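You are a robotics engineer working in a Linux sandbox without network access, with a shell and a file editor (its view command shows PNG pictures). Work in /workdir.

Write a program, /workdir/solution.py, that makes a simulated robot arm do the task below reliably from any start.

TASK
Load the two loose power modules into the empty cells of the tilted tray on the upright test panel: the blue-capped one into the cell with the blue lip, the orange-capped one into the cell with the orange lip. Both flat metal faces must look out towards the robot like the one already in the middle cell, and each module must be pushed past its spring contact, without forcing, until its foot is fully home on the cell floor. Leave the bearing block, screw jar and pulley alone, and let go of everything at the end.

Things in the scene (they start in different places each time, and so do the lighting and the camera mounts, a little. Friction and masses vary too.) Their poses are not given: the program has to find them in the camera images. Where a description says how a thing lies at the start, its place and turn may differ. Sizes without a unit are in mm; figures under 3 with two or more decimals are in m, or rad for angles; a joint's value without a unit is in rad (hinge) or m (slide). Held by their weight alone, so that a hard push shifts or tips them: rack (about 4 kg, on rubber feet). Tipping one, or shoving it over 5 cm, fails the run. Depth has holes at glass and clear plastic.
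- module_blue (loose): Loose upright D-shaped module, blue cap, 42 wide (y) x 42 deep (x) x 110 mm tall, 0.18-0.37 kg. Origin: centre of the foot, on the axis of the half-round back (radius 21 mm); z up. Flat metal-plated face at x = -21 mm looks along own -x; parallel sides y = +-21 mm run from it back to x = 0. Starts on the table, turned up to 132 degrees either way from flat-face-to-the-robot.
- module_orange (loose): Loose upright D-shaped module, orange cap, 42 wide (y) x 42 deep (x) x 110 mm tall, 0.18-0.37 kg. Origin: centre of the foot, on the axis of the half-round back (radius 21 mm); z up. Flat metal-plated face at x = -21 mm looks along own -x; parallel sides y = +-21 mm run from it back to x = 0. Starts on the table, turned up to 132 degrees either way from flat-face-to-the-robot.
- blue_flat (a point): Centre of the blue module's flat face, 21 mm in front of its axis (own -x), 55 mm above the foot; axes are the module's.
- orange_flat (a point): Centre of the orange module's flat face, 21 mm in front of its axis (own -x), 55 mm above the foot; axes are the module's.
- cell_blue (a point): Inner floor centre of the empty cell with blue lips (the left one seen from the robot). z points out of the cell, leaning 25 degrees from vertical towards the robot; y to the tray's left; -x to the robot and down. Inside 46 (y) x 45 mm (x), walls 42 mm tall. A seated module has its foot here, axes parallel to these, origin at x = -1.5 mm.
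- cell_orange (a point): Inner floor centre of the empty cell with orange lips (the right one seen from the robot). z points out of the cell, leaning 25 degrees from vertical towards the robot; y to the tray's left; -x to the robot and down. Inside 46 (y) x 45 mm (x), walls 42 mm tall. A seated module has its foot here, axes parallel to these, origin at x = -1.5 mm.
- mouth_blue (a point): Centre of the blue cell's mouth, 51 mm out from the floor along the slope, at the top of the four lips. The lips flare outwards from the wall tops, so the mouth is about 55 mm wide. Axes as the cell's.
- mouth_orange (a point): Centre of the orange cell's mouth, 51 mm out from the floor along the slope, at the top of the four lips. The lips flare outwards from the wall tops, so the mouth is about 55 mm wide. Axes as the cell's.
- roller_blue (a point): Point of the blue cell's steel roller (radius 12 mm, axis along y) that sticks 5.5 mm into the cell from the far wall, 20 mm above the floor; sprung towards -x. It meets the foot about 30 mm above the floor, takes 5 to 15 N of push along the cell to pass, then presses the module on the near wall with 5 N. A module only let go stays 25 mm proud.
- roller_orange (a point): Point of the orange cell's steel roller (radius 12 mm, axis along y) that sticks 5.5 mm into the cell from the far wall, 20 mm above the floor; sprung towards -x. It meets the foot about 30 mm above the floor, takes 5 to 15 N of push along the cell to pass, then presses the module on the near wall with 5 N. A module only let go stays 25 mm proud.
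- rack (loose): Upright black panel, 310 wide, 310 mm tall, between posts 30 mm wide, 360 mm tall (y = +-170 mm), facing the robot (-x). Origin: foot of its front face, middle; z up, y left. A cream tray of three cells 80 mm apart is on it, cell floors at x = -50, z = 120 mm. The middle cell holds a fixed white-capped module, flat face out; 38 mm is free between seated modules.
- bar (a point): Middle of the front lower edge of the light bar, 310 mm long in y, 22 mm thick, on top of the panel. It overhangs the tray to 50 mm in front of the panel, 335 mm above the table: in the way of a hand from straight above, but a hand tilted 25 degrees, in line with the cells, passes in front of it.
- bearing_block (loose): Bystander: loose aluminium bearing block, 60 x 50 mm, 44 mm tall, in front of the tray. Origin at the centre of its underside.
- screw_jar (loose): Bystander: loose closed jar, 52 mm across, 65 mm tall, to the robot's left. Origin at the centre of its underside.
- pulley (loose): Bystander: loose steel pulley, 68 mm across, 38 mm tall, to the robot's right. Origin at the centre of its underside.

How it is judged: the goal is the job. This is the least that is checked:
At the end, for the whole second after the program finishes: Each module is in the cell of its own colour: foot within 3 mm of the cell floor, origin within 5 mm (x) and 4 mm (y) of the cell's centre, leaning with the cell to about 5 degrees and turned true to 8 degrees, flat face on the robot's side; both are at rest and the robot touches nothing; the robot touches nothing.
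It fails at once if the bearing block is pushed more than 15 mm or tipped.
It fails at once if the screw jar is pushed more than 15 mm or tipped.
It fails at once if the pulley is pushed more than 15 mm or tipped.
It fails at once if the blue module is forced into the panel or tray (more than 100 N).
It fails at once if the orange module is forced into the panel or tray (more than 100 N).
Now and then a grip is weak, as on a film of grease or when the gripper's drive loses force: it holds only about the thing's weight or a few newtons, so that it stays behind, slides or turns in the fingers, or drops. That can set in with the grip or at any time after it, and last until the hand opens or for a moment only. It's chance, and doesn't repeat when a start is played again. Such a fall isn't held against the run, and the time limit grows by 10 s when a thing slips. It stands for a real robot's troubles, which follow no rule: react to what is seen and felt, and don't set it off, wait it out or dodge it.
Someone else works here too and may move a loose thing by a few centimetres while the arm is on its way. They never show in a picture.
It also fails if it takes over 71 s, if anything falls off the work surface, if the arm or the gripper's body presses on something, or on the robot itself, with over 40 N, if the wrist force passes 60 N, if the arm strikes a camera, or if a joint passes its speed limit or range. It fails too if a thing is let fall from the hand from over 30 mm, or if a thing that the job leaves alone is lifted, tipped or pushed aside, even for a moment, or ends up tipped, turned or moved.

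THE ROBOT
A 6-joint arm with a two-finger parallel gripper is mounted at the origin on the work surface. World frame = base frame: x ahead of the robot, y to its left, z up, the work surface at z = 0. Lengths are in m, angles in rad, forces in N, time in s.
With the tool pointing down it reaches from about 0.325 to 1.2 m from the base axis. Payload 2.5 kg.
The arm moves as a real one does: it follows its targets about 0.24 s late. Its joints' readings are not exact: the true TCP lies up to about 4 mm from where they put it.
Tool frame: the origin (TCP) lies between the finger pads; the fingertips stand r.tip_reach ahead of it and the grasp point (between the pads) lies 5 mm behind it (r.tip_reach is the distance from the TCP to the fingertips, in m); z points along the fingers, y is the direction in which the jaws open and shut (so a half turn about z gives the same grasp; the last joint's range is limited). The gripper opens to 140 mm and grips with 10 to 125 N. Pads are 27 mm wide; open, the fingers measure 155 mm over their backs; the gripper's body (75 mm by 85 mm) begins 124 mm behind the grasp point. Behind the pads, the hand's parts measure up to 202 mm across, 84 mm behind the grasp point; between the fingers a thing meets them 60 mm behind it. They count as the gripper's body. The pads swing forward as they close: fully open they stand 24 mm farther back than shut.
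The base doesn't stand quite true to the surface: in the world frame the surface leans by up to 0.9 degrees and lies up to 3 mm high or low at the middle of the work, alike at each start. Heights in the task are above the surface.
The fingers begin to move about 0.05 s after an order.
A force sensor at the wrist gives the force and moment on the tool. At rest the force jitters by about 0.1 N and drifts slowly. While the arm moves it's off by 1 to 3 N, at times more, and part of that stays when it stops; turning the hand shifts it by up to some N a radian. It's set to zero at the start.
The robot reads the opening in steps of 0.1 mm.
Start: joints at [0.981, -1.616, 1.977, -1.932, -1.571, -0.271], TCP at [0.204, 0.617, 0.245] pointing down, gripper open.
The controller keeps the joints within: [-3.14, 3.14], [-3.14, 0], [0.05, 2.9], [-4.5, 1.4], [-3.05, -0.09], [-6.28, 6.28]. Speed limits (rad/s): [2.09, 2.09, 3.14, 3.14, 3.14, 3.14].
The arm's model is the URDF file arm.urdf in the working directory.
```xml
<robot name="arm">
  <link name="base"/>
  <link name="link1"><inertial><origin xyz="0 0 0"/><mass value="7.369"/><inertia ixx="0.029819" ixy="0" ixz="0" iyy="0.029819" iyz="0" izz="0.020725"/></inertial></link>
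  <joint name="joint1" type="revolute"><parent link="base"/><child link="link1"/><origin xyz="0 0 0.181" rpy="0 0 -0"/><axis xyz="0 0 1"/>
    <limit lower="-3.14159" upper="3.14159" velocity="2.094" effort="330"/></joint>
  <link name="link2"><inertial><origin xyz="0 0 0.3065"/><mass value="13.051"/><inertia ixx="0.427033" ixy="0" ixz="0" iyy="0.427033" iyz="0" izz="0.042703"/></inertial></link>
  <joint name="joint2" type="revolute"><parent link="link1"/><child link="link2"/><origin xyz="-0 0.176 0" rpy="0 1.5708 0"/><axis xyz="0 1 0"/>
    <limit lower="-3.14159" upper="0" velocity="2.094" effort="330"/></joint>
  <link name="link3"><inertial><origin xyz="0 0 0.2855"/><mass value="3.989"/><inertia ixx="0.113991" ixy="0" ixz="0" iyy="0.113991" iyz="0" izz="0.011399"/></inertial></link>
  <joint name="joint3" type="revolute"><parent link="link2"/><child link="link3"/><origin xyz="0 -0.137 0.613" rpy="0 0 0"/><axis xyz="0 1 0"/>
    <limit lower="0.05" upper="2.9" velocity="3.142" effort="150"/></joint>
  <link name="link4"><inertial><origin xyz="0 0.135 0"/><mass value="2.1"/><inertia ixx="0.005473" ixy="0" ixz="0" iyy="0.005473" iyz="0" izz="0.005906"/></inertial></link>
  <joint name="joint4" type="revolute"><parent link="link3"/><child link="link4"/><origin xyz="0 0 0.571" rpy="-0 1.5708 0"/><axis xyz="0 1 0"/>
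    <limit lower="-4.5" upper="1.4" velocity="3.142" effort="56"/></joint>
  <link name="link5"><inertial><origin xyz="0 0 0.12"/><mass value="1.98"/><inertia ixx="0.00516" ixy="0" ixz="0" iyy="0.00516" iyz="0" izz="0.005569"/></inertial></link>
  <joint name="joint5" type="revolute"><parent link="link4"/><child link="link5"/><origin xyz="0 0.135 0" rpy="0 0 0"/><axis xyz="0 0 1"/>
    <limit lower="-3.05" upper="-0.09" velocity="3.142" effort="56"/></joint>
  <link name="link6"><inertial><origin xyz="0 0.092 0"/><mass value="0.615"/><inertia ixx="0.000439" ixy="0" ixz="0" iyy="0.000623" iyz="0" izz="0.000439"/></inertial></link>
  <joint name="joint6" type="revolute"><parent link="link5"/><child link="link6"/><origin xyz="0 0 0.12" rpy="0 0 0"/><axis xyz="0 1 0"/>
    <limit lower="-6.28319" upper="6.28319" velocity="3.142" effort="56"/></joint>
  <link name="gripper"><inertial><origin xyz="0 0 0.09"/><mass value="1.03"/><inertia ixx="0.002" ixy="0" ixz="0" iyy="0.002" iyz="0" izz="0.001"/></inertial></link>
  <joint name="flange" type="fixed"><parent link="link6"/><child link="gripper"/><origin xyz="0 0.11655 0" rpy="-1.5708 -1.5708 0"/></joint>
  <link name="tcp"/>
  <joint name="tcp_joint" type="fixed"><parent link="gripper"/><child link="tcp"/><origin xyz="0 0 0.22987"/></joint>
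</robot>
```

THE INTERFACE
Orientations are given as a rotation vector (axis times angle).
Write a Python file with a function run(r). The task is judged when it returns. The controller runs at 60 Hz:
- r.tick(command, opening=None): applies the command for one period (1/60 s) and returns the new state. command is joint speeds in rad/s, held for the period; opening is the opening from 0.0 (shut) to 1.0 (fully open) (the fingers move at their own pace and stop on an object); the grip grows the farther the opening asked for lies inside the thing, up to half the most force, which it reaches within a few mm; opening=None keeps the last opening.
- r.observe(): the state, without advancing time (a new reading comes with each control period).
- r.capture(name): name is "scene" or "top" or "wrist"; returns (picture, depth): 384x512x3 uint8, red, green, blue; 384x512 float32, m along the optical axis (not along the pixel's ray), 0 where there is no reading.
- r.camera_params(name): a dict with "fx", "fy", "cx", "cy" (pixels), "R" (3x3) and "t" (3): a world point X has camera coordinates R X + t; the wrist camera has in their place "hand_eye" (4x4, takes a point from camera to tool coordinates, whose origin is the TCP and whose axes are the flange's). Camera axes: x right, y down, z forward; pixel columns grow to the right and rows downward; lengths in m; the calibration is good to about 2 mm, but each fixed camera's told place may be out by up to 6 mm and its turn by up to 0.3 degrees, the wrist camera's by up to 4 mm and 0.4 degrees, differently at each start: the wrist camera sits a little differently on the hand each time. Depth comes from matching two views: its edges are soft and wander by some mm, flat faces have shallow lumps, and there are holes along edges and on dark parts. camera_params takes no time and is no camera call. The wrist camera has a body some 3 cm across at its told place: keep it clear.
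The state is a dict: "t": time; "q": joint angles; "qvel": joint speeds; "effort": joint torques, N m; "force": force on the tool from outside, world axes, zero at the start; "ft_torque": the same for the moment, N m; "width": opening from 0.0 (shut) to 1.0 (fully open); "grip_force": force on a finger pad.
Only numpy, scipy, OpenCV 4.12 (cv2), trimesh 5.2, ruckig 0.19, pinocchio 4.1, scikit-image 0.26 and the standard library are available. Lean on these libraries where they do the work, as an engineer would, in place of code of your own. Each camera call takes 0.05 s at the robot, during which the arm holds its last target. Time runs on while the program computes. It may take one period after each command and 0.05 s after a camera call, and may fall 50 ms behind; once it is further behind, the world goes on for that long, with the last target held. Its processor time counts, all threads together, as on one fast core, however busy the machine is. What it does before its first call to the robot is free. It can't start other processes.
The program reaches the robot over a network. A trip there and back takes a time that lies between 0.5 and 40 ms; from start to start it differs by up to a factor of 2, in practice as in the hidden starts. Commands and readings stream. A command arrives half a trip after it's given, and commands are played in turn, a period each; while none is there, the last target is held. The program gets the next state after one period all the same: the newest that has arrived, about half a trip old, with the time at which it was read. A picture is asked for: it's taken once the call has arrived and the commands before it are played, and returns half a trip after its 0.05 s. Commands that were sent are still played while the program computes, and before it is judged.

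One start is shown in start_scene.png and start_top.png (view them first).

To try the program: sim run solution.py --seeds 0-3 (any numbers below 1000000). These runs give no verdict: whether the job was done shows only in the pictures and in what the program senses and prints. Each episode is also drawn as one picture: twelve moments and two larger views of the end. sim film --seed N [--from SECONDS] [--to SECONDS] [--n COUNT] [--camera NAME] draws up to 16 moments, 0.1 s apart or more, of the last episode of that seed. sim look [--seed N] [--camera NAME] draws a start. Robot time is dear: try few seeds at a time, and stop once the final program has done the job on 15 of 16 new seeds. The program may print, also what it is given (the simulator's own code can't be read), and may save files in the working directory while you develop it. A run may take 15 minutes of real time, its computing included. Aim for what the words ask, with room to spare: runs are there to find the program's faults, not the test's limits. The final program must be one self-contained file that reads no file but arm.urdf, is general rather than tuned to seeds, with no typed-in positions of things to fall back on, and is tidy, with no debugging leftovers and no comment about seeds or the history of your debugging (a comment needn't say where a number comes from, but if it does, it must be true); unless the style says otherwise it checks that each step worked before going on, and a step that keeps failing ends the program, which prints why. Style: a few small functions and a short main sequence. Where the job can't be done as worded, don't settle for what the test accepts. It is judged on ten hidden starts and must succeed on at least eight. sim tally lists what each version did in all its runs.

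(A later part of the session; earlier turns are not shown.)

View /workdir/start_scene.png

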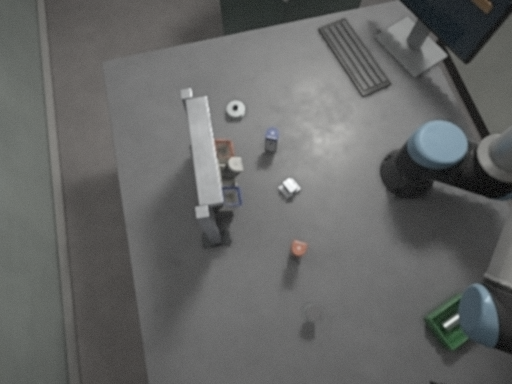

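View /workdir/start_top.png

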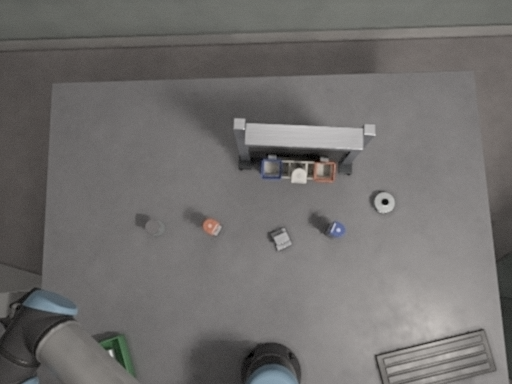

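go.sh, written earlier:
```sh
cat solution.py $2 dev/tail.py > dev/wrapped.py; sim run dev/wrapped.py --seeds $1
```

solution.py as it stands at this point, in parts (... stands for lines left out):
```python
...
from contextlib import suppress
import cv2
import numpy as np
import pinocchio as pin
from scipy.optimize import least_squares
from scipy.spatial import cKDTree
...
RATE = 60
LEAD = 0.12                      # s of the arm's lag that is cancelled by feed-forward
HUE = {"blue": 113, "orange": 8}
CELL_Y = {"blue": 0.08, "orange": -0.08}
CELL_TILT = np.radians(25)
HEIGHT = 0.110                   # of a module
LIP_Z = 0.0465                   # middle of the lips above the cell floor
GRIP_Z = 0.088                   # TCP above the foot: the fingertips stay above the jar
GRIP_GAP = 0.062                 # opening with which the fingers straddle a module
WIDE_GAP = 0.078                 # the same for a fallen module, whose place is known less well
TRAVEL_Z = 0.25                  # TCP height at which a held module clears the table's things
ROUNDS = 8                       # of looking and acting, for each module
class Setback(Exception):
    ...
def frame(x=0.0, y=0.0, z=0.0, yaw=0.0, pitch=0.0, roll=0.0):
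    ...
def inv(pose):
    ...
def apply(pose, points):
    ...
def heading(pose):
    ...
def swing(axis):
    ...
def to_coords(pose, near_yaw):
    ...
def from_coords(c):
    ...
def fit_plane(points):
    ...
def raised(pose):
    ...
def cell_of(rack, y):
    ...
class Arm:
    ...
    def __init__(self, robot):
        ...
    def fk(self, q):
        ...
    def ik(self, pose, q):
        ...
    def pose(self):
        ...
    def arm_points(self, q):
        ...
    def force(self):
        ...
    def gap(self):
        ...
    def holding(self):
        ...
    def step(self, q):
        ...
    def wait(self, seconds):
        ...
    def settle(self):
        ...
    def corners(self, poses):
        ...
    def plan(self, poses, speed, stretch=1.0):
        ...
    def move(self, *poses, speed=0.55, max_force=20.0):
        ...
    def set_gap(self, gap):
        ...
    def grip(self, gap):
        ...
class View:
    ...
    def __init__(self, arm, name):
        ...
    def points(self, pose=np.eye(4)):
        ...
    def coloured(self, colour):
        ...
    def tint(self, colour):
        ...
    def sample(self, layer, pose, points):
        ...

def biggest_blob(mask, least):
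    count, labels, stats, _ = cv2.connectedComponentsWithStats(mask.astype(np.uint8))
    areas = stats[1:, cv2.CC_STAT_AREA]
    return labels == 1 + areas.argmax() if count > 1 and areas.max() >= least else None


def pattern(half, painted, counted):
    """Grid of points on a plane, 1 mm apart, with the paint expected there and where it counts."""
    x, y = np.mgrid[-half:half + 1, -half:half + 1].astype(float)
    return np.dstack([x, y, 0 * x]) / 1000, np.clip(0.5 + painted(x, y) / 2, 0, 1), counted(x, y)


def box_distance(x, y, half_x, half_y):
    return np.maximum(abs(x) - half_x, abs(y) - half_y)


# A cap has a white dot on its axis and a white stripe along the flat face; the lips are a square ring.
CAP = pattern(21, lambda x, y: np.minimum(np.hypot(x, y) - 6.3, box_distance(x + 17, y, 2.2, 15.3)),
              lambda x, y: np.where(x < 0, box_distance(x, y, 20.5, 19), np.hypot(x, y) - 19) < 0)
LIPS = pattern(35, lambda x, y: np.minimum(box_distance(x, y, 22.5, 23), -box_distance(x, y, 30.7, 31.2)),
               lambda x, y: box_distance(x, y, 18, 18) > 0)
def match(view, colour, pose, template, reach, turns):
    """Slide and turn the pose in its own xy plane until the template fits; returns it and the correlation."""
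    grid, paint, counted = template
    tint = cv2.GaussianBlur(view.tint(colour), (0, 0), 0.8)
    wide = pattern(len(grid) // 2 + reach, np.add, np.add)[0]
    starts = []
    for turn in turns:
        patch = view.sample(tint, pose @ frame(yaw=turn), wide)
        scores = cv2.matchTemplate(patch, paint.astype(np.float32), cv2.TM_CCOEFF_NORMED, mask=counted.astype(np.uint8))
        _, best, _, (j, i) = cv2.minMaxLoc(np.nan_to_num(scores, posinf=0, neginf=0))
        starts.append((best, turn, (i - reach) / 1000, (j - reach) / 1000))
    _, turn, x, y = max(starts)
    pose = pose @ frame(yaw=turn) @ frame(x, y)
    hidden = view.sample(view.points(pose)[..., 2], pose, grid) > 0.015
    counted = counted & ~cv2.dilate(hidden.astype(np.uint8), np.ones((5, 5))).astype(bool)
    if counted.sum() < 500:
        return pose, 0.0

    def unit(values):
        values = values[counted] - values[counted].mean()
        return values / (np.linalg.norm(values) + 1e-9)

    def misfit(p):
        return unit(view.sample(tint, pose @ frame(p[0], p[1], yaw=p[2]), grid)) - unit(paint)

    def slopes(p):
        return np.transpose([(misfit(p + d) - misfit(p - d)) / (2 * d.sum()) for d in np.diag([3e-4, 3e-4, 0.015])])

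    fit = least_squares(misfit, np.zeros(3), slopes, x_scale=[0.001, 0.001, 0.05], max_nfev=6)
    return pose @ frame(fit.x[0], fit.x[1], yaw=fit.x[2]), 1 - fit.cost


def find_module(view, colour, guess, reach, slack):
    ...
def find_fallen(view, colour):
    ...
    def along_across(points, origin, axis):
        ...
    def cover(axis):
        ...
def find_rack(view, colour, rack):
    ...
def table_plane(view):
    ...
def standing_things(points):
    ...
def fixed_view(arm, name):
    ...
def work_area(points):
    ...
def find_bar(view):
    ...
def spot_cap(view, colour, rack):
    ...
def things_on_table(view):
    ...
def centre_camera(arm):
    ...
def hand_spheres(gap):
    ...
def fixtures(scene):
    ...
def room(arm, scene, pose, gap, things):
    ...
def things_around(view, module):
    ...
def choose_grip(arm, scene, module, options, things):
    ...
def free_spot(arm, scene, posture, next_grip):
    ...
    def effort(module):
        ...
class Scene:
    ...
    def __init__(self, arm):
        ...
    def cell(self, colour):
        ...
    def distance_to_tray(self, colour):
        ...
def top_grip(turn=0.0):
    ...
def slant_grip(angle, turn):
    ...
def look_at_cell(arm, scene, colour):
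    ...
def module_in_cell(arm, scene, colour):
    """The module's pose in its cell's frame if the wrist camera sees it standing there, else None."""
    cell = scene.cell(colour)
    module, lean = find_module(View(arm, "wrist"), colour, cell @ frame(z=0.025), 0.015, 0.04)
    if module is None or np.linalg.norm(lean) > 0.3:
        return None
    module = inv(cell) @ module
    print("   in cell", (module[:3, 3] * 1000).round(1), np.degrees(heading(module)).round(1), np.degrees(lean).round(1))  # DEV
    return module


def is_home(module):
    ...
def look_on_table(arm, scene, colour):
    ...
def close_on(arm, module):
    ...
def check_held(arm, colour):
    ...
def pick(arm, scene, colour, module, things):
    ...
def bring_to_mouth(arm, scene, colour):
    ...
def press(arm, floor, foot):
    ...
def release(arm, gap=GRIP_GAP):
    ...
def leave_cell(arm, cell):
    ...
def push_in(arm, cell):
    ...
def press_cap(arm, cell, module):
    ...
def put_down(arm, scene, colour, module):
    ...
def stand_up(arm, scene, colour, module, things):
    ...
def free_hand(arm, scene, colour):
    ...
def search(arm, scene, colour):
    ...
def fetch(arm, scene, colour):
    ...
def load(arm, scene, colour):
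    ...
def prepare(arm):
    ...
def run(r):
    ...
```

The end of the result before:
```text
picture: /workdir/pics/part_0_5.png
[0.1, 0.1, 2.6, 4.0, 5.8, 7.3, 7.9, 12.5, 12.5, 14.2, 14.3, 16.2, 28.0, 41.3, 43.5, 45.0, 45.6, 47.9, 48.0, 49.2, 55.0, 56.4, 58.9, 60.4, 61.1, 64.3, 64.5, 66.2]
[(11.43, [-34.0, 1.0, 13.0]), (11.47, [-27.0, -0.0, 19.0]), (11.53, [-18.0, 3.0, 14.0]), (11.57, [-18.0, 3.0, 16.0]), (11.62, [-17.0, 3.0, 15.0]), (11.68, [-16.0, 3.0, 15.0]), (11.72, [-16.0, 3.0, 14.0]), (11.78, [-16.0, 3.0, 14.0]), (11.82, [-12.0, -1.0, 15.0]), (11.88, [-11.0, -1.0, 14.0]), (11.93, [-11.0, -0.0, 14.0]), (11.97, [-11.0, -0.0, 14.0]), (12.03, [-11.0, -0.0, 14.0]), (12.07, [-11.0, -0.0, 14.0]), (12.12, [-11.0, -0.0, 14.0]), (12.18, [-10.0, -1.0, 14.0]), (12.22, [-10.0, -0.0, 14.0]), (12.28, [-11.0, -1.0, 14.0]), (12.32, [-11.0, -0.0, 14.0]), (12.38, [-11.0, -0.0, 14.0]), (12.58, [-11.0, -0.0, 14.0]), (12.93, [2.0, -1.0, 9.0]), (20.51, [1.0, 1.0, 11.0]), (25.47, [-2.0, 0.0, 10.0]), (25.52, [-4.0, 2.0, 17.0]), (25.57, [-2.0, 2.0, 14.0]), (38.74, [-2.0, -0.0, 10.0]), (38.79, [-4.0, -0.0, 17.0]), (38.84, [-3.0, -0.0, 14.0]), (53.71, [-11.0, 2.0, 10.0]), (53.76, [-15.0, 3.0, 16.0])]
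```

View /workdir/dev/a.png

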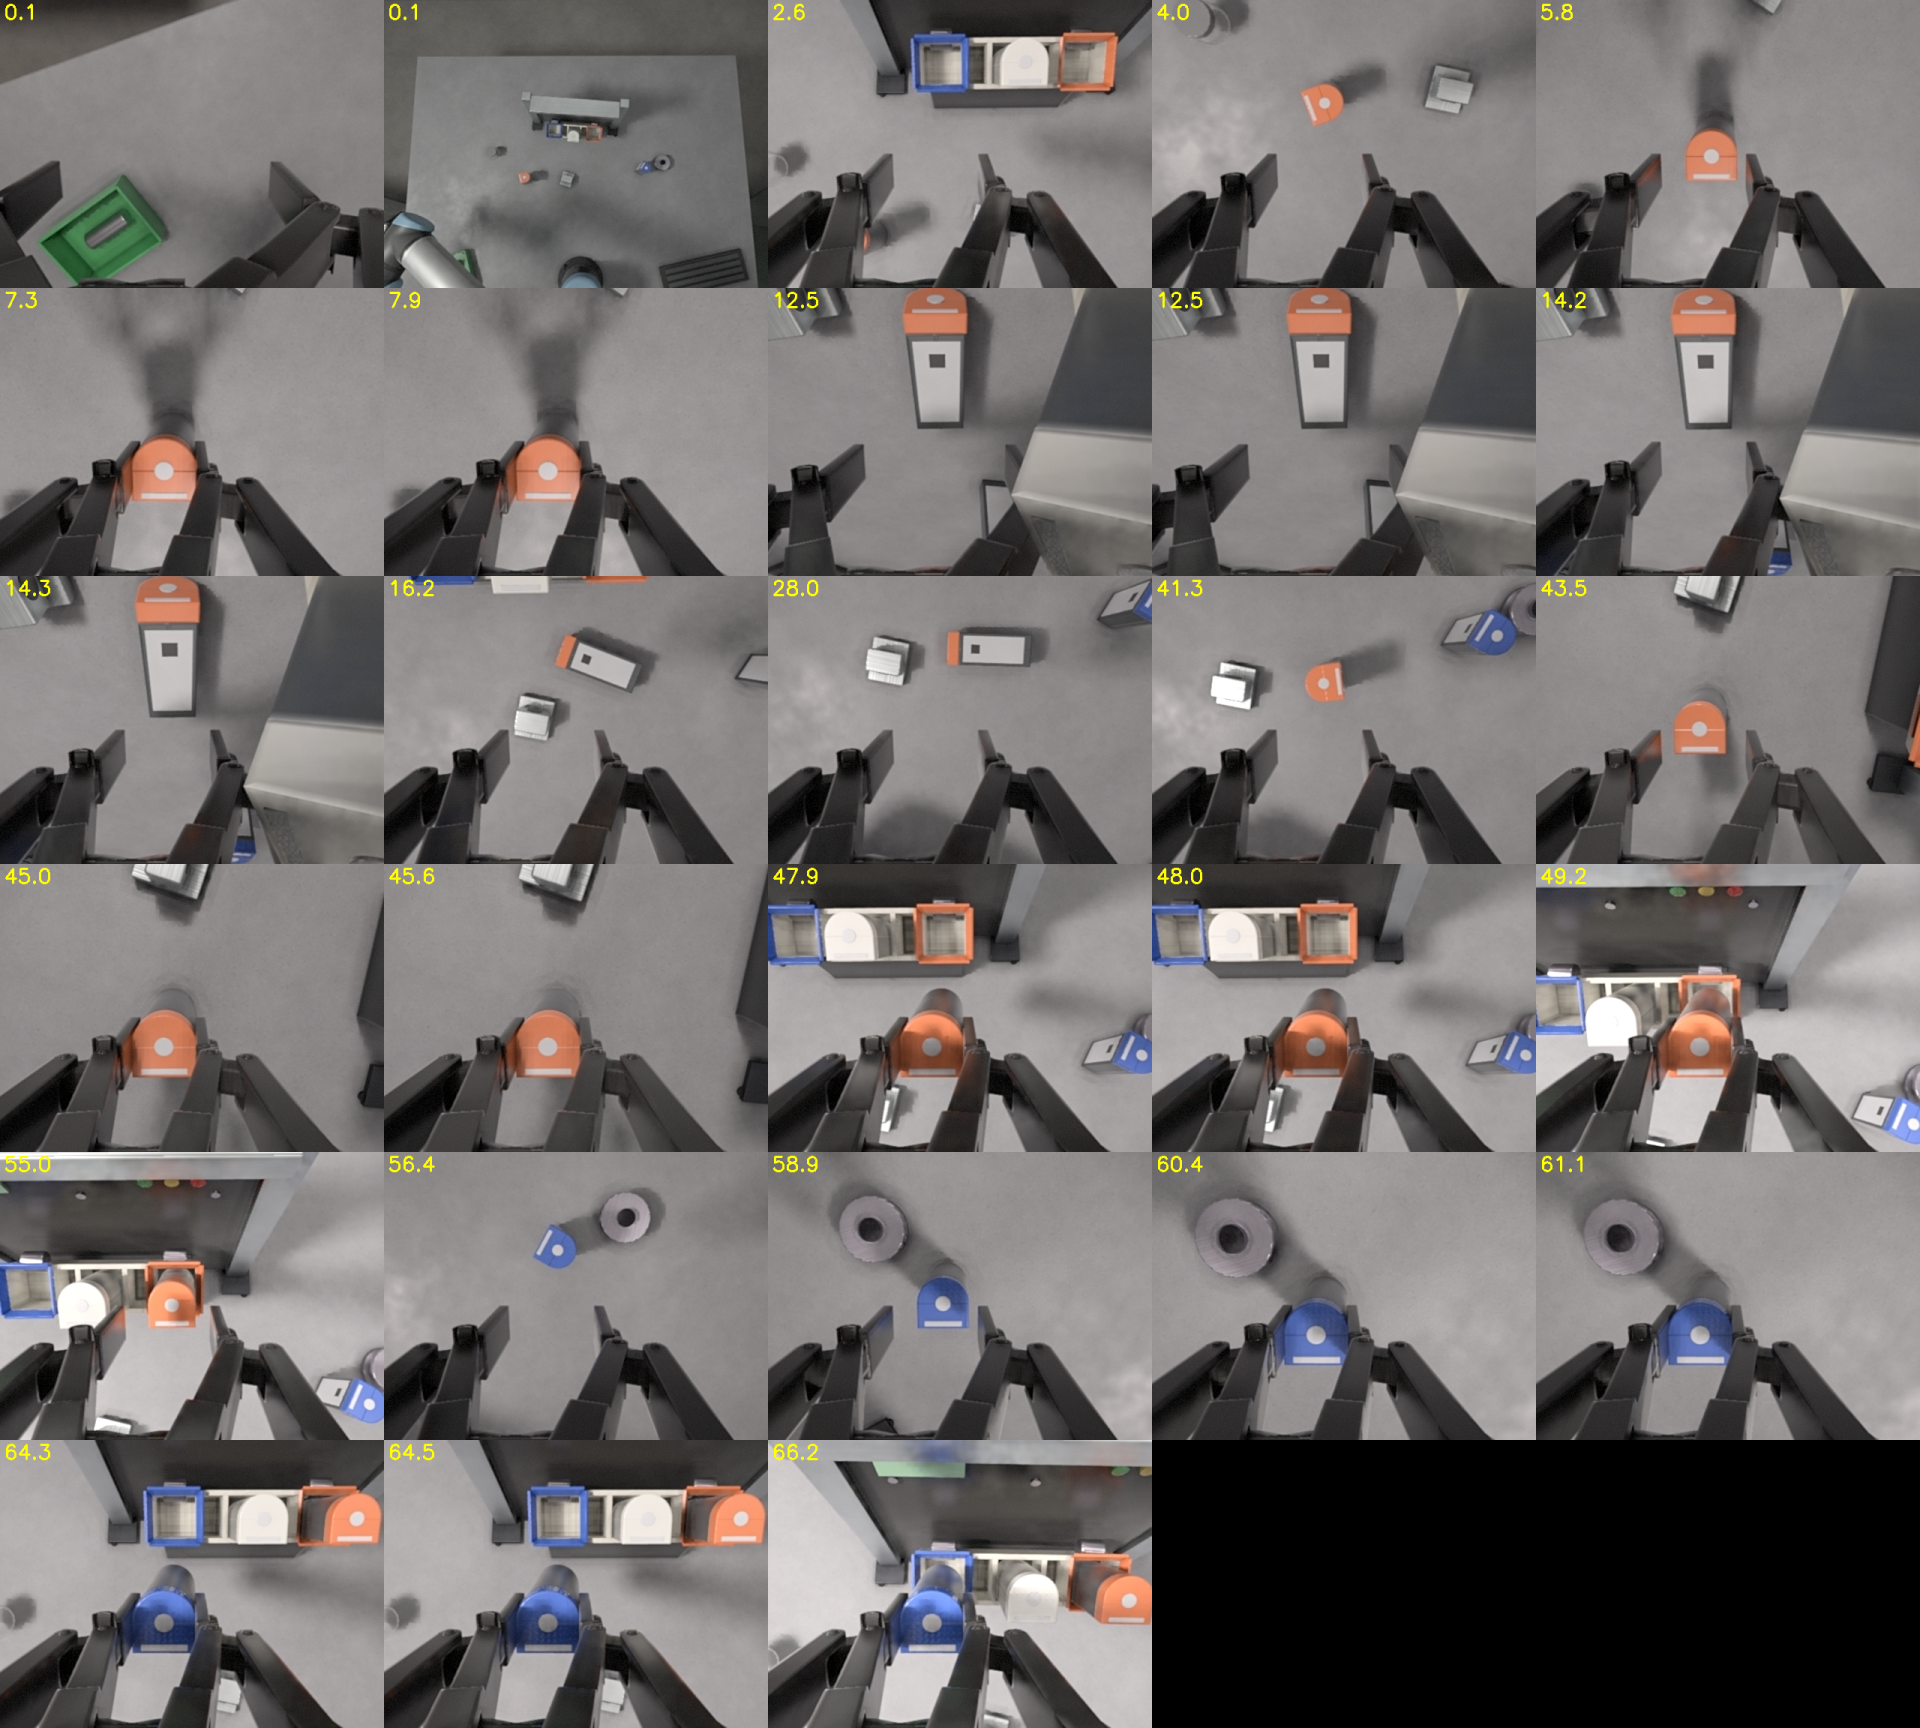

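```bash
cd /workdir; python3 - <<'E'
s=open('solution.py').read()
def rep(a,b):
    global s
    assert s.count(a)==1,a
    s=s.replace(a,b)
def between(a,b,new):
    global s
    i=s.index(a);j=s.index(b,i) if b else len(s)
    s=s[:i]+new+s[j:]
between('def pattern(','def box_distance','''def square_grid(half):
    """Points 1 mm apart on the xy plane, out to half mm."""
    x, y = np.mgrid[-half:half + 1, -half:half + 1] / 1000
    return np.dstack([x, y, 0 * x])


def pattern(half, painted, counted):
    """A template: its grid, the paint expected there, and where it counts; both functions take mm."""
    grid = square_grid(half)
    x, y = 1000 * grid[..., 0], 1000 * grid[..., 1]
    return grid, np.clip(0.5 + painted(x, y) / 2, 0, 1), counted(x, y)


''')
rep("pattern(len(grid) // 2 + reach, np.add, np.add)[0]","square_grid(len(grid) // 2 + reach)")
rep("frame(z=0.025), 0.015, 0.04)","frame(z=0.025), 0.025, 0.04)")
open('solution.py','w').write(s)
E
cat > dev/inj.py <<'E'

_btm=bring_to_mouth;_done=[]
def bring_to_mouth(arm,scene,colour):
    if not _done:
        _done.append(1);held=arm.held
        tgt=scene.rack@frame(-0.22,0.22,0.022,yaw=np.radians(-70),pitch=np.radians(-35))@inv(arm.held)
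        print('hook room',room(arm,scene,tgt,.07,cKDTree(scene.things[scene.things[:,2]<.07])))
        arm.move(raised(arm.fk(arm.goal)),raised(tgt),tgt)
        arm.grip(0.07);arm.wait(.4);print('TOPPLED',arm.state['t'])
        arm.move(raised(arm.fk(arm.goal)));arm.set_gap(0)
    return _btm(arm,scene,colour)
E
cat > dev/inj2.py <<'E'

_ch=check_held;_m=[]
def check_held(arm,colour):
    _m.append(1)
    if len(_m)==4:
        print('FAKE TURN');_ch(arm,colour);return 0,.1
    return _ch(arm,colour)
E
sh dev/go.sh 4 dev/inj.py; sh dev/go.sh 7 dev/inj2.py; grep -v '# DEV' solution.py | sed -n '215,800p'
```

```text
seed 4: stopped at 71.00 s: out of time (71.0 s, 1.63 s of it while the program computed)
  peaks (forces smoothed over 0.04 s; joint_speed as a share of its limit): {'wrist_N': 17.43, 'joint_speed': 0.76}
  printed:
    data/rbc04ca.pkl
       lips blue 0.87 [650.9  78.6 162.1] -8.35
       room [0.076]
       held 7.0 [ 6.9  0.2 88.7] [0.2 0.4] 0.0402 63
       held 7.7 [ 6.9  0.2 88.7] [0. 0.] 0.0402 62
    hook room 0.013937540201556185
    orange module: the hand met something on its way
       cap orange 0.74 [  0.1 -22.1   0. ]
       held 13.3 [49.   0.  77.5] [  0.1 -22.1] 0.0402 62
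       press 16.6 -3.1 [-3.  -1.7 13.7]
       room [0.05]
       held 21.9 [ 7.   0.4 88.7] [0.4 0.5] 0.0402 63
       held 22.5 [ 7.   0.4 88.8] [0.6 0.3] 0.0402 62
       held 24.8 [ 6.9  0.4 88.8] [0.4 0.5] 0.0402 62
       lips orange 0.91 [625.1 -80.2 161.5] -9.37
       held 26.1 [ 6.9  0.4 88.8] [0.2 0.6] 0.0402 62
       press 30.6 -0.7 [-3.5  1.  13.1]
       in cell [-1.7  0.  -0.2] 0.9 [ 1.3 -0.1  0. ]
    orange module: foot seen -0.2 mm from the cell floor
       fallen [0.4804 0.2896] [-0.217  0.976] 997
    blue module: it lies on the table
       room [-0.006 -0.006  0.     0.    -0.006 -0.006  0.001  0.001 -0.003 -0.003
      0.003  0.003  0.006  0.006  0.011]
       press 44.2 -0.2 [-3.6 -0.3 14. ]
       fallen [0.5684 0.1832] [-0.644 -0.765] 1137
    blue module: it lies on the table
       room [0.029]
       press 56.6 -2.4 [-3.   0.1 13.1]
       room [0.073]
       held 62.6 [ 7.   0.1 88.7] [0.  0.5] 0.0402 63
       held 63.3 [ 7.1  0.1 88.7] [-0.1  0.3] 0.0402 62
       held 65.5 [ 7.2  0.1 88.7] [-0.1  0.2] 0.0402 62
       lips blue 0.9 [650.9  78.4 162.5] -8.36
       held 66.9 [ 7.2  0.1 88.7] [0.  0.6] 0.0402 62
seed 4 drawn, picture: /workdir/pics/film_18_4.png
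1 run
seed 7: ran (46.26 s, 1.58 s of it while the program computed)
  peaks (forces smoothed over 0.04 s; joint_speed as a share of its limit): {'wrist_N': 20.05, 'joint_speed': 0.74}
  printed:
    data/ra23784.pkl
       lips blue 0.87 [571.2 177.  163.5] -5.03
       room [0.019]
       held 7.0 [ 7.1  0.2 88.2] [0.3 0.6] 0.0402 63
       held 7.7 [ 7.1  0.2 88.2] [-0.1  0.5] 0.0402 62
       held 9.9 [ 7.3  0.1 88.2] [0.2 0.5] 0.0402 62
       lips blue 0.88 [571.4 177.  163.6] -5.06
    FAKE TURN
       held 11.3 [ 7.3  0.1 88.2] [0.1 0.5] 0.0402 62
    blue module: it is turning in the fingers
       held 14.1 [ 7.1  0.1 88.3] [0.2 0.5] 0.0402 62
       press 16.7 -0.9 [-2.9 -1.1 14. ]
       room [0.036]
       held 20.9 [ 7.   0.2 88.3] [0.6 0.4] 0.0402 63
       held 21.6 [ 7.   0.2 88.3] [0.5 0.7] 0.0402 62
       held 23.3 [ 7.1  0.2 88.3] [0.4 0.4] 0.0402 62
       lips blue 0.89 [571.3 176.9 163.5] -4.97
       held 24.7 [ 7.1  0.2 88.3] [0.6 0.8] 0.0402 62
       press 29.1 -0.3 [-3.   0.4 14.3]
       in cell [-1.3  0.7 -0.4] -0.7 [-0.6 -0.   0. ]
    blue module: foot seen -0.4 mm from the cell floor
       room [0.051]
       held 35.3 [ 7.   0.3 88.3] [0.5 0.7] 0.0402 63
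       held 35.9 [ 7.1  0.3 88.3] [0.4 0.5] 0.0402 62
       held 37.9 [ 7.1  0.2 88.3] [0.7 0.5] 0.0402 62
       lips orange 0.89 [554.9  17.1 162.3] -5.87
       held 39.2 [ 7.1  0.2 88.4] [0.5 0.7] 0.0402 62
       press 43.5 0.1 [-4.4  1.1 15.6]
       in cell [-1.8 -0.1  0. ] 0.1 [ 0.1 -0.2  0. ]
    orange module: foot seen +0.0 mm from the cell floor
    Both modules are home.
seed 7 drawn, picture: /workdir/pics/film_19_7.png
1 run
# ---------------------------------------------------------------- vision

class View:
    """One picture with the table-frame point of each pixel (NaN where depth is missing)."""

    def __init__(self, arm, name):
        self.image, self.depth = arm.robot.capture(name)
        p = arm.robot.camera_params(name)
        self.matrix = np.array([[p["fx"], 0, p["cx"]], [0, p["fy"], p["cy"]], [0, 0, 1]])
        if name == "wrist":
            self.camera = arm.pose() @ arm.eye_shift @ p["hand_eye"]
        else:
            self.camera = inv(pin.SE3(np.array(p["R"]), np.array(p["t"])).homogeneous)
        rows, columns = np.indices(self.depth.shape, np.float32)
        z = np.where(self.depth > 0, self.depth, np.nan)
        self.seen = np.dstack([(columns - p["cx"]) / p["fx"] * z, (rows - p["cy"]) / p["fy"] * z, z])

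    def points(self, pose=np.eye(4)):
        """The pixels' points in the given frame."""
        return cv2.transform(self.seen, (inv(pose) @ self.camera)[:3])

    def coloured(self, colour):
        hue, saturation, value = cv2.split(cv2.cvtColor(cv2.blur(self.image, (2, 2)), cv2.COLOR_RGB2HSV))
        return (abs((hue.astype(np.int16) - HUE[colour] + 90) % 180 - 90) <= 9) & (saturation > 50) & (value > 20)

    def tint(self, colour):
        """How strongly each pixel leans to the colour, whatever its brightness."""
        red, green, blue = cv2.split(self.image.astype(np.float32))
        return (blue - red if colour == "blue" else red - blue) / (red + green + blue + 30)

    def sample(self, layer, pose, points):
        """Values of an image layer where a grid of points, given in the pose's frame, appears."""
        pixels = apply(inv(self.camera) @ pose, points) @ self.matrix.T
        pixels = (pixels[..., :2] / pixels[..., 2:]).astype(np.float32)
        return cv2.remap(layer, pixels, None, cv2.INTER_LINEAR)


def biggest_blob(mask, least):
    count, labels, stats, _ = cv2.connectedComponentsWithStats(mask.astype(np.uint8))
    areas = stats[1:, cv2.CC_STAT_AREA]
    return labels == 1 + areas.argmax() if count > 1 and areas.max() >= least else None


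def square_grid(half):
    """Points 1 mm apart on the xy plane, out to half mm."""
    x, y = np.mgrid[-half:half + 1, -half:half + 1] / 1000
    return np.dstack([x, y, 0 * x])


def pattern(half, painted, counted):
    """A template: its grid, the paint expected there, and where it counts; both functions take mm."""
    grid = square_grid(half)
    x, y = 1000 * grid[..., 0], 1000 * grid[..., 1]
    return grid, np.clip(0.5 + painted(x, y) / 2, 0, 1), counted(x, y)


def box_distance(x, y, half_x, half_y):
    return np.maximum(abs(x) - half_x, abs(y) - half_y)


# A cap has a white dot on its axis and a white stripe along the flat face; the lips are a square ring.
CAP = pattern(21, lambda x, y: np.minimum(np.hypot(x, y) - 6.3, box_distance(x + 17, y, 2.2, 15.3)),
              lambda x, y: np.where(x < 0, box_distance(x, y, 20.5, 19), np.hypot(x, y) - 19) < 0)
LIPS = pattern(35, lambda x, y: np.minimum(box_distance(x, y, 22.5, 23), -box_distance(x, y, 30.7, 31.2)),
               lambda x, y: box_distance(x, y, 18, 18) > 0)


def match(view, colour, pose, template, reach, turns):
    """Slide and turn the pose in its own xy plane until the template fits; returns it and the correlation."""
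    grid, paint, counted = template
    tint = cv2.GaussianBlur(view.tint(colour), (0, 0), 0.8)
    wide = square_grid(len(grid) // 2 + reach)
    starts = []
    for turn in turns:
        patch = view.sample(tint, pose @ frame(yaw=turn), wide)
        scores = cv2.matchTemplate(patch, paint.astype(np.float32), cv2.TM_CCOEFF_NORMED, mask=counted.astype(np.uint8))
        _, best, _, (j, i) = cv2.minMaxLoc(np.nan_to_num(scores, posinf=0, neginf=0))
        starts.append((best, turn, (i - reach) / 1000, (j - reach) / 1000))
    _, turn, x, y = max(starts)
    pose = pose @ frame(yaw=turn) @ frame(x, y)
    hidden = view.sample(view.points(pose)[..., 2], pose, grid) > 0.015
    counted = counted & ~cv2.dilate(hidden.astype(np.uint8), np.ones((5, 5))).astype(bool)
    if counted.sum() < 500:
        return pose, 0.0

    def unit(values):
        values = values[counted] - values[counted].mean()
        return values / (np.linalg.norm(values) + 1e-9)

    def misfit(p):
        return unit(view.sample(tint, pose @ frame(p[0], p[1], yaw=p[2]), grid)) - unit(paint)

    def slopes(p):
        return np.transpose([(misfit(p + d) - misfit(p - d)) / (2 * d.sum()) for d in np.diag([3e-4, 3e-4, 0.015])])

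    fit = least_squares(misfit, np.zeros(3), slopes, x_scale=[0.001, 0.001, 0.05], max_nfev=6)
    return pose @ frame(fit.x[0], fit.x[1], yaw=fit.x[2]), 1 - fit.cost


def find_module(view, colour, guess, reach, slack):
    """Pose of a module that is about parallel to the guess, from its cap, and its lean from the guess."""
    top = guess @ frame(z=HEIGHT)
    points = view.points(top)
    near = (np.hypot(points[..., 0], points[..., 1]) < reach + 0.03) & (abs(points[..., 2]) < slack)
    blob = biggest_blob(view.coloured(colour) & near, 300)
    if blob is None:
        return None, None
    top = top @ frame(*np.median(points[blob][:, :2], axis=0), np.percentile(points[blob][:, 2], 60))
    top, _ = match(view, colour, top, CAP, 10, np.radians(np.arange(0, 360, 15)))
    points = view.points(top)
    face = points[(np.hypot(points[..., 0], points[..., 1]) < 0.016) & (abs(points[..., 2]) < 0.012)]
    if len(face) < 100:
        return None, None
    plane = fit_plane(face)
    top, score = match(view, colour, top @ frame(z=plane[2, 3]), CAP, 2, [0.0])
    if score < 0.6:
        return None, None
    return top @ frame(z=-HEIGHT), swing(plane[:3, 2])


def find_fallen(view, colour):
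    """Pose of a module lying on the table (x up, z towards the cap), or None."""
    points = view.points()
    low = (points[..., 2] > 0.018) & (points[..., 2] < 0.055)
    blob = biggest_blob(view.coloured(colour) & low, 80)
    if blob is None:
        return None
    cap, body = points[blob][:, :2], points[::2, ::2][low[::2, ::2]][:, :2]
    centre = np.median(cap, axis=0)
    body = body[np.linalg.norm(body - centre, axis=1) < 0.125]

    def along_across(points, origin, axis):
        return (points - origin) @ axis, abs((points - origin) @ [-axis[1], axis[0]])

    def cover(axis):
        along, across = along_across(body, centre, axis)
        beside = across[(along < 0) & (along > -0.1)]
        return np.sum(beside < 0.021) - np.sum((beside > 0.026) & (beside < 0.036))

    axis = max(([np.cos(a), np.sin(a)] for a in np.radians(np.arange(0, 360, 5))), key=cover)
    for _ in range(3):
        end = np.percentile(along_across(cap, centre, axis)[0], 95)
        along, across = along_across(body, centre, axis)
        own = body[(along < end) & (along > end - HEIGHT) & (across < 0.026)]
        if len(own) < 300:
            return None
        centre, long_axis = own.mean(axis=0), np.linalg.eigh(np.cov(own.T))[1][:, 1]
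        axis = long_axis * np.sign(long_axis @ axis)
    foot = centre + axis * (np.percentile(along_across(cap, centre, axis)[0], 95) - HEIGHT)
    return frame(*foot, 0.021, yaw=np.arctan2(-axis[1], -axis[0]), pitch=-np.pi / 2)


def find_rack(view, colour, rack):
    """The rack's pose from the lips of one cell, given where it was last seen."""
    lips = cell_of(rack, CELL_Y[colour]) @ frame(z=LIP_Z)
    for reach, slack, turns in ((45, 0.03, np.radians([-10, -5, 0, 5, 10])), (3, 0.01, [0.0])):
        points = view.points(lips)
        near = (abs(points[..., :2]).max(axis=2) < 0.035 + reach / 1000) & (abs(points[..., 2]) < slack)
        painted = points[view.coloured(colour) & near]
        if len(painted) < 300:
            raise Setback(f"the {colour} lips are not in sight")
        lips, score = match(view, colour, lips @ frame(z=np.median(painted[:, 2])), LIPS, reach, turns)
        lips = frame(*lips[:3, 3], yaw=heading(lips), pitch=-CELL_TILT)
    if score < 0.6:
        raise Setback(f"the {colour} lips are not clear in the picture")
    return lips @ inv(cell_of(np.eye(4), CELL_Y[colour]) @ frame(z=LIP_Z))


def table_plane(view):
    points = view.points()[::6, ::6].reshape(-1, 3)
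    return fit_plane(points[(abs(points[:, 2]) < 0.025) & (abs(points[:, 0] - 0.55) < 0.4) & (abs(points[:, 1]) < 0.55)])


def standing_things(points):
    """The points that are clear of the table, and copies below the low ones, which hide what is under them."""
    points = points[points[:, 2] > 0.02]
    low = points[points[:, 2] < 0.13]
    return np.vstack([points, low * [1, 1, 0.65], low * [1, 1, 0.3]])


def fixed_view(arm, name):
    """A fixed camera's view, levelled on the table."""
    view = View(arm, name)
    view.camera = inv(table_plane(view)) @ view.camera
    return view


def work_area(points):
    return (abs(points[..., 0] - 0.6) < 0.42) & (abs(points[..., 1]) < 0.55)


def find_bar(view):
    """The rack's rough pose, from the top of its light bar."""
    points = view.points()
    bar = biggest_blob(work_area(points) & (abs(points[..., 2] - 0.357) < 0.02), 1000)
    if bar is None:
        raise Setback("the rack is not in sight")
    outline = points[bar][:, :2]
    across = np.linalg.eigh(np.cov(outline.T))[1][:, 0]
    return frame(*outline.mean(axis=0), yaw=np.arctan(across[1] / across[0])) @ frame(0.014)


def spot_cap(view, colour, rack):
    """The rough place of a cap on the table, upright or not, or None."""
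    points, local = view.points(), view.points(rack)
    tray = (local[..., 0] > np.where(local[..., 2] > 0.06, -0.11, -0.07)) & (abs(local[..., 1]) < 0.14)
    candidates = view.coloured(colour) & work_area(points) & ~tray & (abs(points[..., 2] - 0.07) < 0.06)
    blob = biggest_blob(candidates, 10 / np.nanmedian(view.seen[::8, ::8, 2]) ** 2 + 4)
    return None if blob is None else np.median(points[blob], axis=0)


def things_on_table(view):
    points = view.points()
    solid = work_area(points) & (abs(points[..., 2] - 0.075) < 0.055)
    return standing_things(points[cv2.erode(solid.astype(np.uint8), np.ones((2, 2))) > 0])


def centre_camera(arm):
    """Remove the wrist camera's sideways mounting error: the open pads lie evenly about the tool axis."""
    x, y, z = View(arm, "wrist").points(arm.pose()).transpose(2, 0, 1)
    pads = [y[(abs(y - side * arm.gap() / 2) < 0.009) & (abs(x) < 0.008) & (abs(z + 0.035) < 0.015)] for side in (1, -1)]
    if min(map(len, pads)) > 50:
        arm.eye_shift = frame(y=-np.mean([np.median(pad) for pad in pads]))


# ---------------------------------------------------------------- clearance

def hand_spheres(gap):
    """Rows of x, y, z, radius in the tool frame that cover the hand and its camera."""
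    half = gap / 2
    chains = [[(0, 0, -0.165, 0.046), (0, 0, -0.23, 0.046), (0, 0, -0.28, 0.055), (0, 0, -0.40, 0.06)],
              [(0.045, 0.018, -0.21, 0.025), (0.073, 0.018, -0.21, 0.025)]]
    for side in (1, -1):
        for x in (-0.008, 0.008):
            chains.append([(x, side * (half + 0.003), 0.007, 0.006), (x, side * (half + 0.006), -0.04, 0.008),
                           (x, side * (half + 0.022), -0.066, 0.01), (x, side * 0.057, -0.165, 0.01)])
    return np.vstack([np.linspace(a, b, 7) for chain in chains for a, b in zip(chain, chain[1:])])


def fixtures(scene):
    """Boxes as (centre pose, half sizes): robot base, panel with posts, light bar, pedestal, tray, seated modules."""
    rack = scene.rack
    boxes = [(frame(z=0.13), (0.085, 0.085, 0.13)),
             (rack @ frame(0.008, 0, 0.18), (0.023, 0.185, 0.18)),
< truncated lines 320-323 >
... 0.055), (0.021, 0.021, 0.055))
                    for y in [0] + [CELL_Y[colour] for colour in scene.loaded]]


def room(arm, scene, pose, gap, things):
    """Least distance from hand and arm to the fixtures and a tree of points, going over and down to the pose."""
    corners, hand, q, spheres = arm.corners([raised(pose), pose]), hand_spheres(gap), arm.goal, []
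    for coords in np.vstack([np.linspace(a, b, 9)[1:] for a, b in zip(corners, corners[1:])]):
        tool = from_coords(coords)
        try:
            q = arm.ik(tool, q)
        except Setback:
            return -np.inf
        spheres += [np.c_[apply(tool, hand[:, :3]), hand[:, 3]], np.c_[arm.arm_points(q), np.full(6, 0.075)]]
    centres, radii = np.hsplit(np.vstack(spheres), [3])
    above_table = np.where(radii[:, 0] > 0.02, centres[:, 2], np.inf)
    distances = [above_table, things.query(centres, distance_upper_bound=0.11)[0]]
    for centre, half in fixtures(scene):
        distances.append(np.linalg.norm(np.maximum(abs(apply(inv(centre), centres)) - half, 0), axis=1))
    return (np.min(distances, axis=0) - radii[:, 0]).min()


def things_around(view, module):
    """Tree of the things in a wrist picture, less the hand and the module itself."""
    hand = cv2.dilate(((view.depth > 0) & (view.depth < 0.245)).astype(np.uint8), np.ones((15, 15))) > 0
    points = view.points()[::3, ::3][~hand[::3, ::3]]
    own = np.all(abs(apply(inv(module @ frame(z=HEIGHT / 2)), points)) < [0.034, 0.034, 0.068], axis=1)
    return cKDTree(standing_things(points[~own]))


def choose_grip(arm, scene, module, options, things):
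    """The first (grip, gap) option that leaves the hand ample room, or else the roomiest."""
    rooms = []
    for grip, gap in options:
        rooms.append(room(arm, scene, module @ grip, gap, things))
        if rooms[-1] > 0.008:
            break
    if max(rooms) < 0.001:
        raise Setback("there is no room for the hand round the module")
    return options[np.argmax(rooms)]


def free_spot(arm, scene, posture, next_grip):
    """A near, clear pose on the table for the held module, with room to take it again by the next grip."""
    now, things = arm.fk(arm.goal), cKDTree(scene.things)
    spots = [scene.rack @ frame(x, y) for x in (-0.2, -0.24, -0.28) for y in np.arange(-0.36, 0.37, 0.04)]
    modules = [spot @ frame(yaw=yaw) @ posture for spot in spots
               if np.hypot(*spot[:2, 3]) > 0.42 and things.query(spot[:3, 3])[0] > 0.085
               for yaw in np.radians(np.arange(0, 360, 30))]

    def effort(module):
        change = (module @ inv(arm.held) - now)[:3]
        return np.linalg.norm(change[:, 3]) + 0.15 * np.linalg.norm(change[:, :3])

    for module in sorted(modules, key=effort):
        if all(room(arm, scene, module @ grip, WIDE_GAP, things) > 0.02 for grip in (inv(arm.held), next_grip)):
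            return module
    raise Setback("there is no free spot on the table")


# ---------------------------------------------------------------- the steps

class Scene:
    """What is known of the work place. A colour whose cap is None is not known to be on the table."""

    def __init__(self, arm):
        view = fixed_view(arm, "top")
        self.home = arm.pose()
        self.rack = find_bar(view)
        self.caps = {colour: spot_cap(view, colour, self.rack) for colour in HUE}
        self.things = things_on_table(view)
        self.loaded = []

    def cell(self, colour):
        return cell_of(self.rack, CELL_Y[colour])

    def distance_to_tray(self, colour):
        cap = self.caps[colour]
        return np.inf if cap is None else np.linalg.norm(cap - cell_of(self.rack, 0)[:3, 3])


def top_grip(turn=0.0):
    """The tool in the frame of a module held from the top; turn 0 is across the parallel sides."""
    return frame(-0.007 if turn == 0 else 0.0, 0, GRIP_Z, yaw=turn, roll=np.pi)


def slant_grip(angle, turn):
    """The tool in the frame of a fallen module, at an angle from its axis, fingertips just off the table."""
    drop = 0.0125 * np.sin(angle) + 0.0135 * abs(np.cos(angle))
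    return frame(drop + 0.008 - 0.021, 0, 0.07, pitch=angle) @ frame(yaw=turn, roll=np.pi)


def look_at_cell(arm, scene, colour):
    """With the hand empty, look into a cell from in front of it."""
    arm.set_gap(GRIP_GAP)
    arm.move(scene.rack @ frame(-0.22, 0.18, 0.28, roll=np.pi), scene.cell(colour) @ frame(-0.07, 0, 0.19, roll=np.pi))
    return View(arm, "wrist")


def module_in_cell(arm, scene, colour):
    """The module's pose in its cell's frame if the wrist camera sees it standing there, else None."""
    cell = scene.cell(colour)
    module, lean = find_module(View(arm, "wrist"), colour, cell @ frame(z=0.025), 0.025, 0.04)
    if module is None or np.linalg.norm(lean) > 0.3:
        return None
    module = inv(cell) @ module
    return module


def is_home(module):
    x, y, z = module[:3, 3]
    return z < 0.0025 and abs(x) < 0.005 and abs(y) < 0.004 and abs(heading(module)) < np.radians(7)


def look_on_table(arm, scene, colour):
    """Hover over the module, in front of the rack; returns its pose and the things round it."""
    cap, scene.caps[colour] = scene.caps[colour], None
    x, y, z = apply(inv(scene.rack), cap)
    hover = scene.rack @ frame(min(x - (0.035 if z > 0.07 else 0.07), -0.19), y, TRAVEL_Z, roll=np.pi)
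    hover[:2, 3] *= max(1.0, 0.36 / np.hypot(*hover[:2, 3]))
    arm.set_gap(GRIP_GAP)
    arm.move(raised(arm.fk(arm.goal)), hover)
    view = View(arm, "wrist")
    module, _ = find_module(view, colour, frame(*cap[:2]), 0.08, 0.015)
    if module is None:
        module = find_fallen(view, colour)
    if module is None:
        raise Setback("it is not where it was last seen")
    scene.caps[colour] = (module @ frame(z=HEIGHT))[:3, 3]
    things = things_around(view, module)
    scene.things = np.vstack([scene.things, things.data[::4]])
    return module, things


def close_on(arm, module):
    """Close the fingers on a module and check that they grip it firmly."""
    arm.grip(0.0)
    arm.held = inv(arm.pose()) @ module
    if not arm.holding():
        raise Setback("the fingers did not close on it")


def check_held(arm, colour):
    """Measure the module in the hand anew; returns how far it has slid and turned since the last time."""
    if not arm.holding():
        raise Setback("it fell from the hand")
    module, lean = find_module(View(arm, "wrist"), colour, arm.pose() @ arm.held, 0.02, 0.06)
    if module is None:
        raise Setback("its cap is not to be seen in the hand")
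    turn = np.linalg.norm(lean)
    if turn > np.radians(1.5):
        module = module @ frame(z=HEIGHT) @ frame(pitch=lean[1], roll=lean[0]) @ frame(z=-HEIGHT)
    before, arm.held = arm.held, inv(arm.pose()) @ module
    return np.linalg.norm((arm.held - before)[:3, 3]), turn


def pick(arm, scene, colour, module, things):
    """Take a standing module from the top, and lift it a little to see that it comes along."""
    crosswise = sorted((np.pi / 2, -np.pi / 2), key=lambda turn: abs(heading(module @ frame(yaw=turn))))
    grip, _ = choose_grip(arm, scene, module, [(top_grip(turn), GRIP_GAP) for turn in (0.0, *crosswise)], things)
    arm.move(raised(module @ grip), module @ frame(z=0.055) @ grip)
    seen, _ = find_module(View(arm, "wrist"), colour, module, 0.06, 0.015)
    if seen is None or np.linalg.norm((seen - module)[:3, 3]) > 0.014 or abs(heading(inv(module) @ seen)) > 0.15:
        raise Setback("it has been moved")
    arm.move(seen @ frame(z=0.045) @ grip, seen @ grip, speed=0.15, max_force=8)
    close_on(arm, seen)
    check_held(arm, colour)
    arm.move(frame(z=0.012) @ arm.fk(arm.goal))
    if check_held(arm, colour)[0] > 0.004 or arm.state["grip_force"] < 45:
        raise Setback("the grip is weak")
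    scene.caps[colour] = None


def bring_to_mouth(arm, scene, colour):
    """Carry the module in front of its cell, measure both in the same camera, and line them up."""
    arm.move(raised(arm.fk(arm.goal)), scene.cell(colour) @ frame(-0.065, 0, 0.085) @ inv(arm.held))
    if check_held(arm, colour)[1] > np.radians(10):
        raise Setback("it turned in the fingers")
    scene.rack = find_rack(View(arm, "wrist"), colour, scene.rack)
    axis = scene.cell(colour) @ frame(-0.0005)
    arm.move(axis @ frame(z=0.08) @ inv(arm.held), axis @ frame(z=0.063) @ inv(arm.held), max_force=10)
    if check_held(arm, colour)[1] > np.radians(2.5):
        raise Setback("it is turning in the fingers")


def press(arm, floor, foot):
    """Feed the foot (a point in the tool frame) down the floor frame's z, yielding sideways, until it is resisted.

    Speed and force allowed depend on the height: past the lips, over the roller, onto the floor.
    Returns the height at which the foot would be if it had not slid in the fingers.
    """
    bias, gap = arm.wait(0.12), arm.gap()
    target = inv(floor) @ arm.fk(arm.goal)
    while True:
        force = floor[:3, :3].T @ (arm.force() - bias)
        height = apply(inv(floor) @ arm.pose(), foot)[2]
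        speed = np.interp(height, [0.003, 0.009, 0.034, 0.038], [0.005, 0.016, 0.016, 0.022])
        most = np.interp(height, [0.008, 0.012, 0.036, 0.040], [13, 22, 22, 10])
        if force[2] > most or np.linalg.norm(force) > 30 or height < -0.007 or arm.gap() < gap - 0.006:
            break
        sideways = 3e-4 * (force[:2] - np.clip(force[:2], -1.5, 1.5))
        target[:3, 3] += np.r_[np.clip(sideways, -0.005, 0.005), -speed] / RATE
        arm.step(arm.ik(floor @ target, arm.goal))
    arm.step(arm.state["q"])
    return height


def release(arm, gap=GRIP_GAP):
    arm.grip(gap)
    arm.held = None


def leave_cell(arm, cell):
    """Draw the hand back along the cell's axis until it, and a module in it, are out."""
    tool = inv(cell) @ arm.fk(arm.goal)
    arm.move(cell @ frame(z=max(0.0, 0.168 - tool[2, 3])) @ tool)


def push_in(arm, cell):
    """Push the held module down its cell and let go."""
    if press(arm, cell, arm.held[:3, 3]) > 0.036 and arm.holding():
        raise Setback("it caught on the lips")
    release(arm)
    leave_cell(arm, cell)


def press_cap(arm, cell, module):
    """Push a module that stands proud in its cell by its cap, with the shut fingertips."""
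    quarter_turns = round(heading(inv(cell) @ arm.pose() @ frame(roll=np.pi)) / (np.pi / 2))
    reach = HEIGHT + arm.robot.tip_reach
    arm.move(cell @ frame(*module[:3, 3]) @ frame(z=reach + 0.009, yaw=quarter_turns * np.pi / 2, roll=np.pi), max_force=8)
    arm.grip(0.0)
    press(arm, cell, np.array([0, 0, reach]))
    leave_cell(arm, cell)
    release(arm)


def put_down(arm, scene, colour, module):
    """Lower the held module to a pose on the table and let go."""
    if (arm.pose() @ arm.held)[2, 3] > module[2, 3] + 0.003:
        arm.move(frame(z=0.012) @ module @ inv(arm.held), speed=0.2, max_force=8)
        press(arm, frame(*module[:3, 3]), arm.held[:3, 3])
    release(arm)
    scene.caps[colour] = (module @ frame(z=HEIGHT))[:3, 3]


def stand_up(arm, scene, colour, module, things):
    """Stand a fallen module on a free spot; where only a steep grip fits, lay it there for the next try."""
    options = [(slant_grip(np.radians(angle), turn), gap) for angle in (45, 60, 72, 90, 120)
               for gap in (WIDE_GAP, GRIP_GAP) for turn in (0.0, np.pi)]
    grip, gap = choose_grip(arm, scene, module, options, things)
    arm.set_gap(gap)
    arm.move(raised(module @ grip), frame(z=0.045) @ module @ grip)
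    arm.move(module @ grip, speed=0.06, max_force=8)
    close_on(arm, module)
    scene.caps[colour] = None
    arm.move(raised(arm.fk(arm.goal)))
    if not arm.holding():
        raise Setback("it slipped on lifting")
    if -grip[2, 2] > 0.2:
        spot = free_spot(arm, scene, np.eye(4), top_grip())
    else:
        spot = free_spot(arm, scene, frame(HEIGHT / 2, 0, 0.021, pitch=-np.pi / 2), options[0][0])
    arm.move(raised(spot @ grip), frame(z=0.04) @ spot @ grip)
    if not arm.holding():
        raise Setback("it fell from the hand")
    put_down(arm, scene, colour, spot)


def free_hand(arm, scene, colour):
    """After a setback, get the hand out of the cell and put down whatever it holds."""
    cell = scene.cell(colour)
    if not arm.holding():
        release(arm, max(GRIP_GAP, arm.gap()))
    x, y, z = (inv(cell) @ arm.pose())[:3, 3]
    if np.hypot(x, y) < 0.04 and z > 0.06:
        leave_cell(arm, cell)
        arm.move(cell @ frame(-0.04) @ inv(cell) @ arm.fk(arm.goal))
    if arm.held is None:
        return
    module = arm.pose() @ arm.held
    if module[2, 3] < 0.03:
        put_down(arm, scene, colour, frame(*module[:2, 3], yaw=heading(module)))
        return
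    spot = free_spot(arm, scene, np.eye(4), top_grip())
    arm.move(raised(spot @ inv(arm.held)), frame(z=0.05) @ spot @ inv(arm.held))
    with suppress(Setback):
        check_held(arm, colour)
    if arm.holding():
        put_down(arm, scene, colour, spot)
    else:
        release(arm)


def search(arm, scene, colour):
    """Look for a lost module with every camera, if need be after moving the arm out of their way."""
    for name in ("wrist", "top", "scene"):
        view = View(arm, name) if name == "wrist" else fixed_view(arm, name)
        cap = spot_cap(view, colour, scene.rack)
        if cap is not None:
            return cap
    arm.move(raised(arm.fk(arm.goal)), scene.rack @ frame(-0.25, 0.15, 0.28, roll=np.pi), scene.home)
    view = fixed_view(arm, "top")
    scene.things = things_on_table(view)
    return spot_cap(view, colour, scene.rack)


def fetch(arm, scene, colour):
    """Find the module on the table, stand it up if it has fallen, and bring it to the mouth of its cell."""
    if scene.caps[colour] is None:
        scene.caps[colour] = search(arm, scene, colour)
    if scene.caps[colour] is None:
        look_at_cell(arm, scene, colour)
        raise Setback("it is not to be seen on the table")
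    for _ in range(3):
        module, things = look_on_table(arm, scene, colour)
        if module[2, 2] > 0.5:
            pick(arm, scene, colour, module, things)
            bring_to_mouth(arm, scene, colour)
            return
        print(f"{colour} module: it lies on the table")
        stand_up(arm, scene, colour, module, things)
    raise Setback("it does not stay upright")


def load(arm, scene, colour):
    """Look where the module is and do the next thing it needs, until it is seen to be home."""
    setback = None
    for _ in range(ROUNDS):
        try:
            if setback:
                free_hand(arm, scene, colour)
            setback = None
            module = module_in_cell(arm, scene, colour) if scene.caps[colour] is None else None
            if module is None:
                fetch(arm, scene, colour)
                push_in(arm, scene.cell(colour))
                continue
            print(f"{colour} module: foot seen {1000 * module[2, 3]:+.1f} mm from the cell floor")
```

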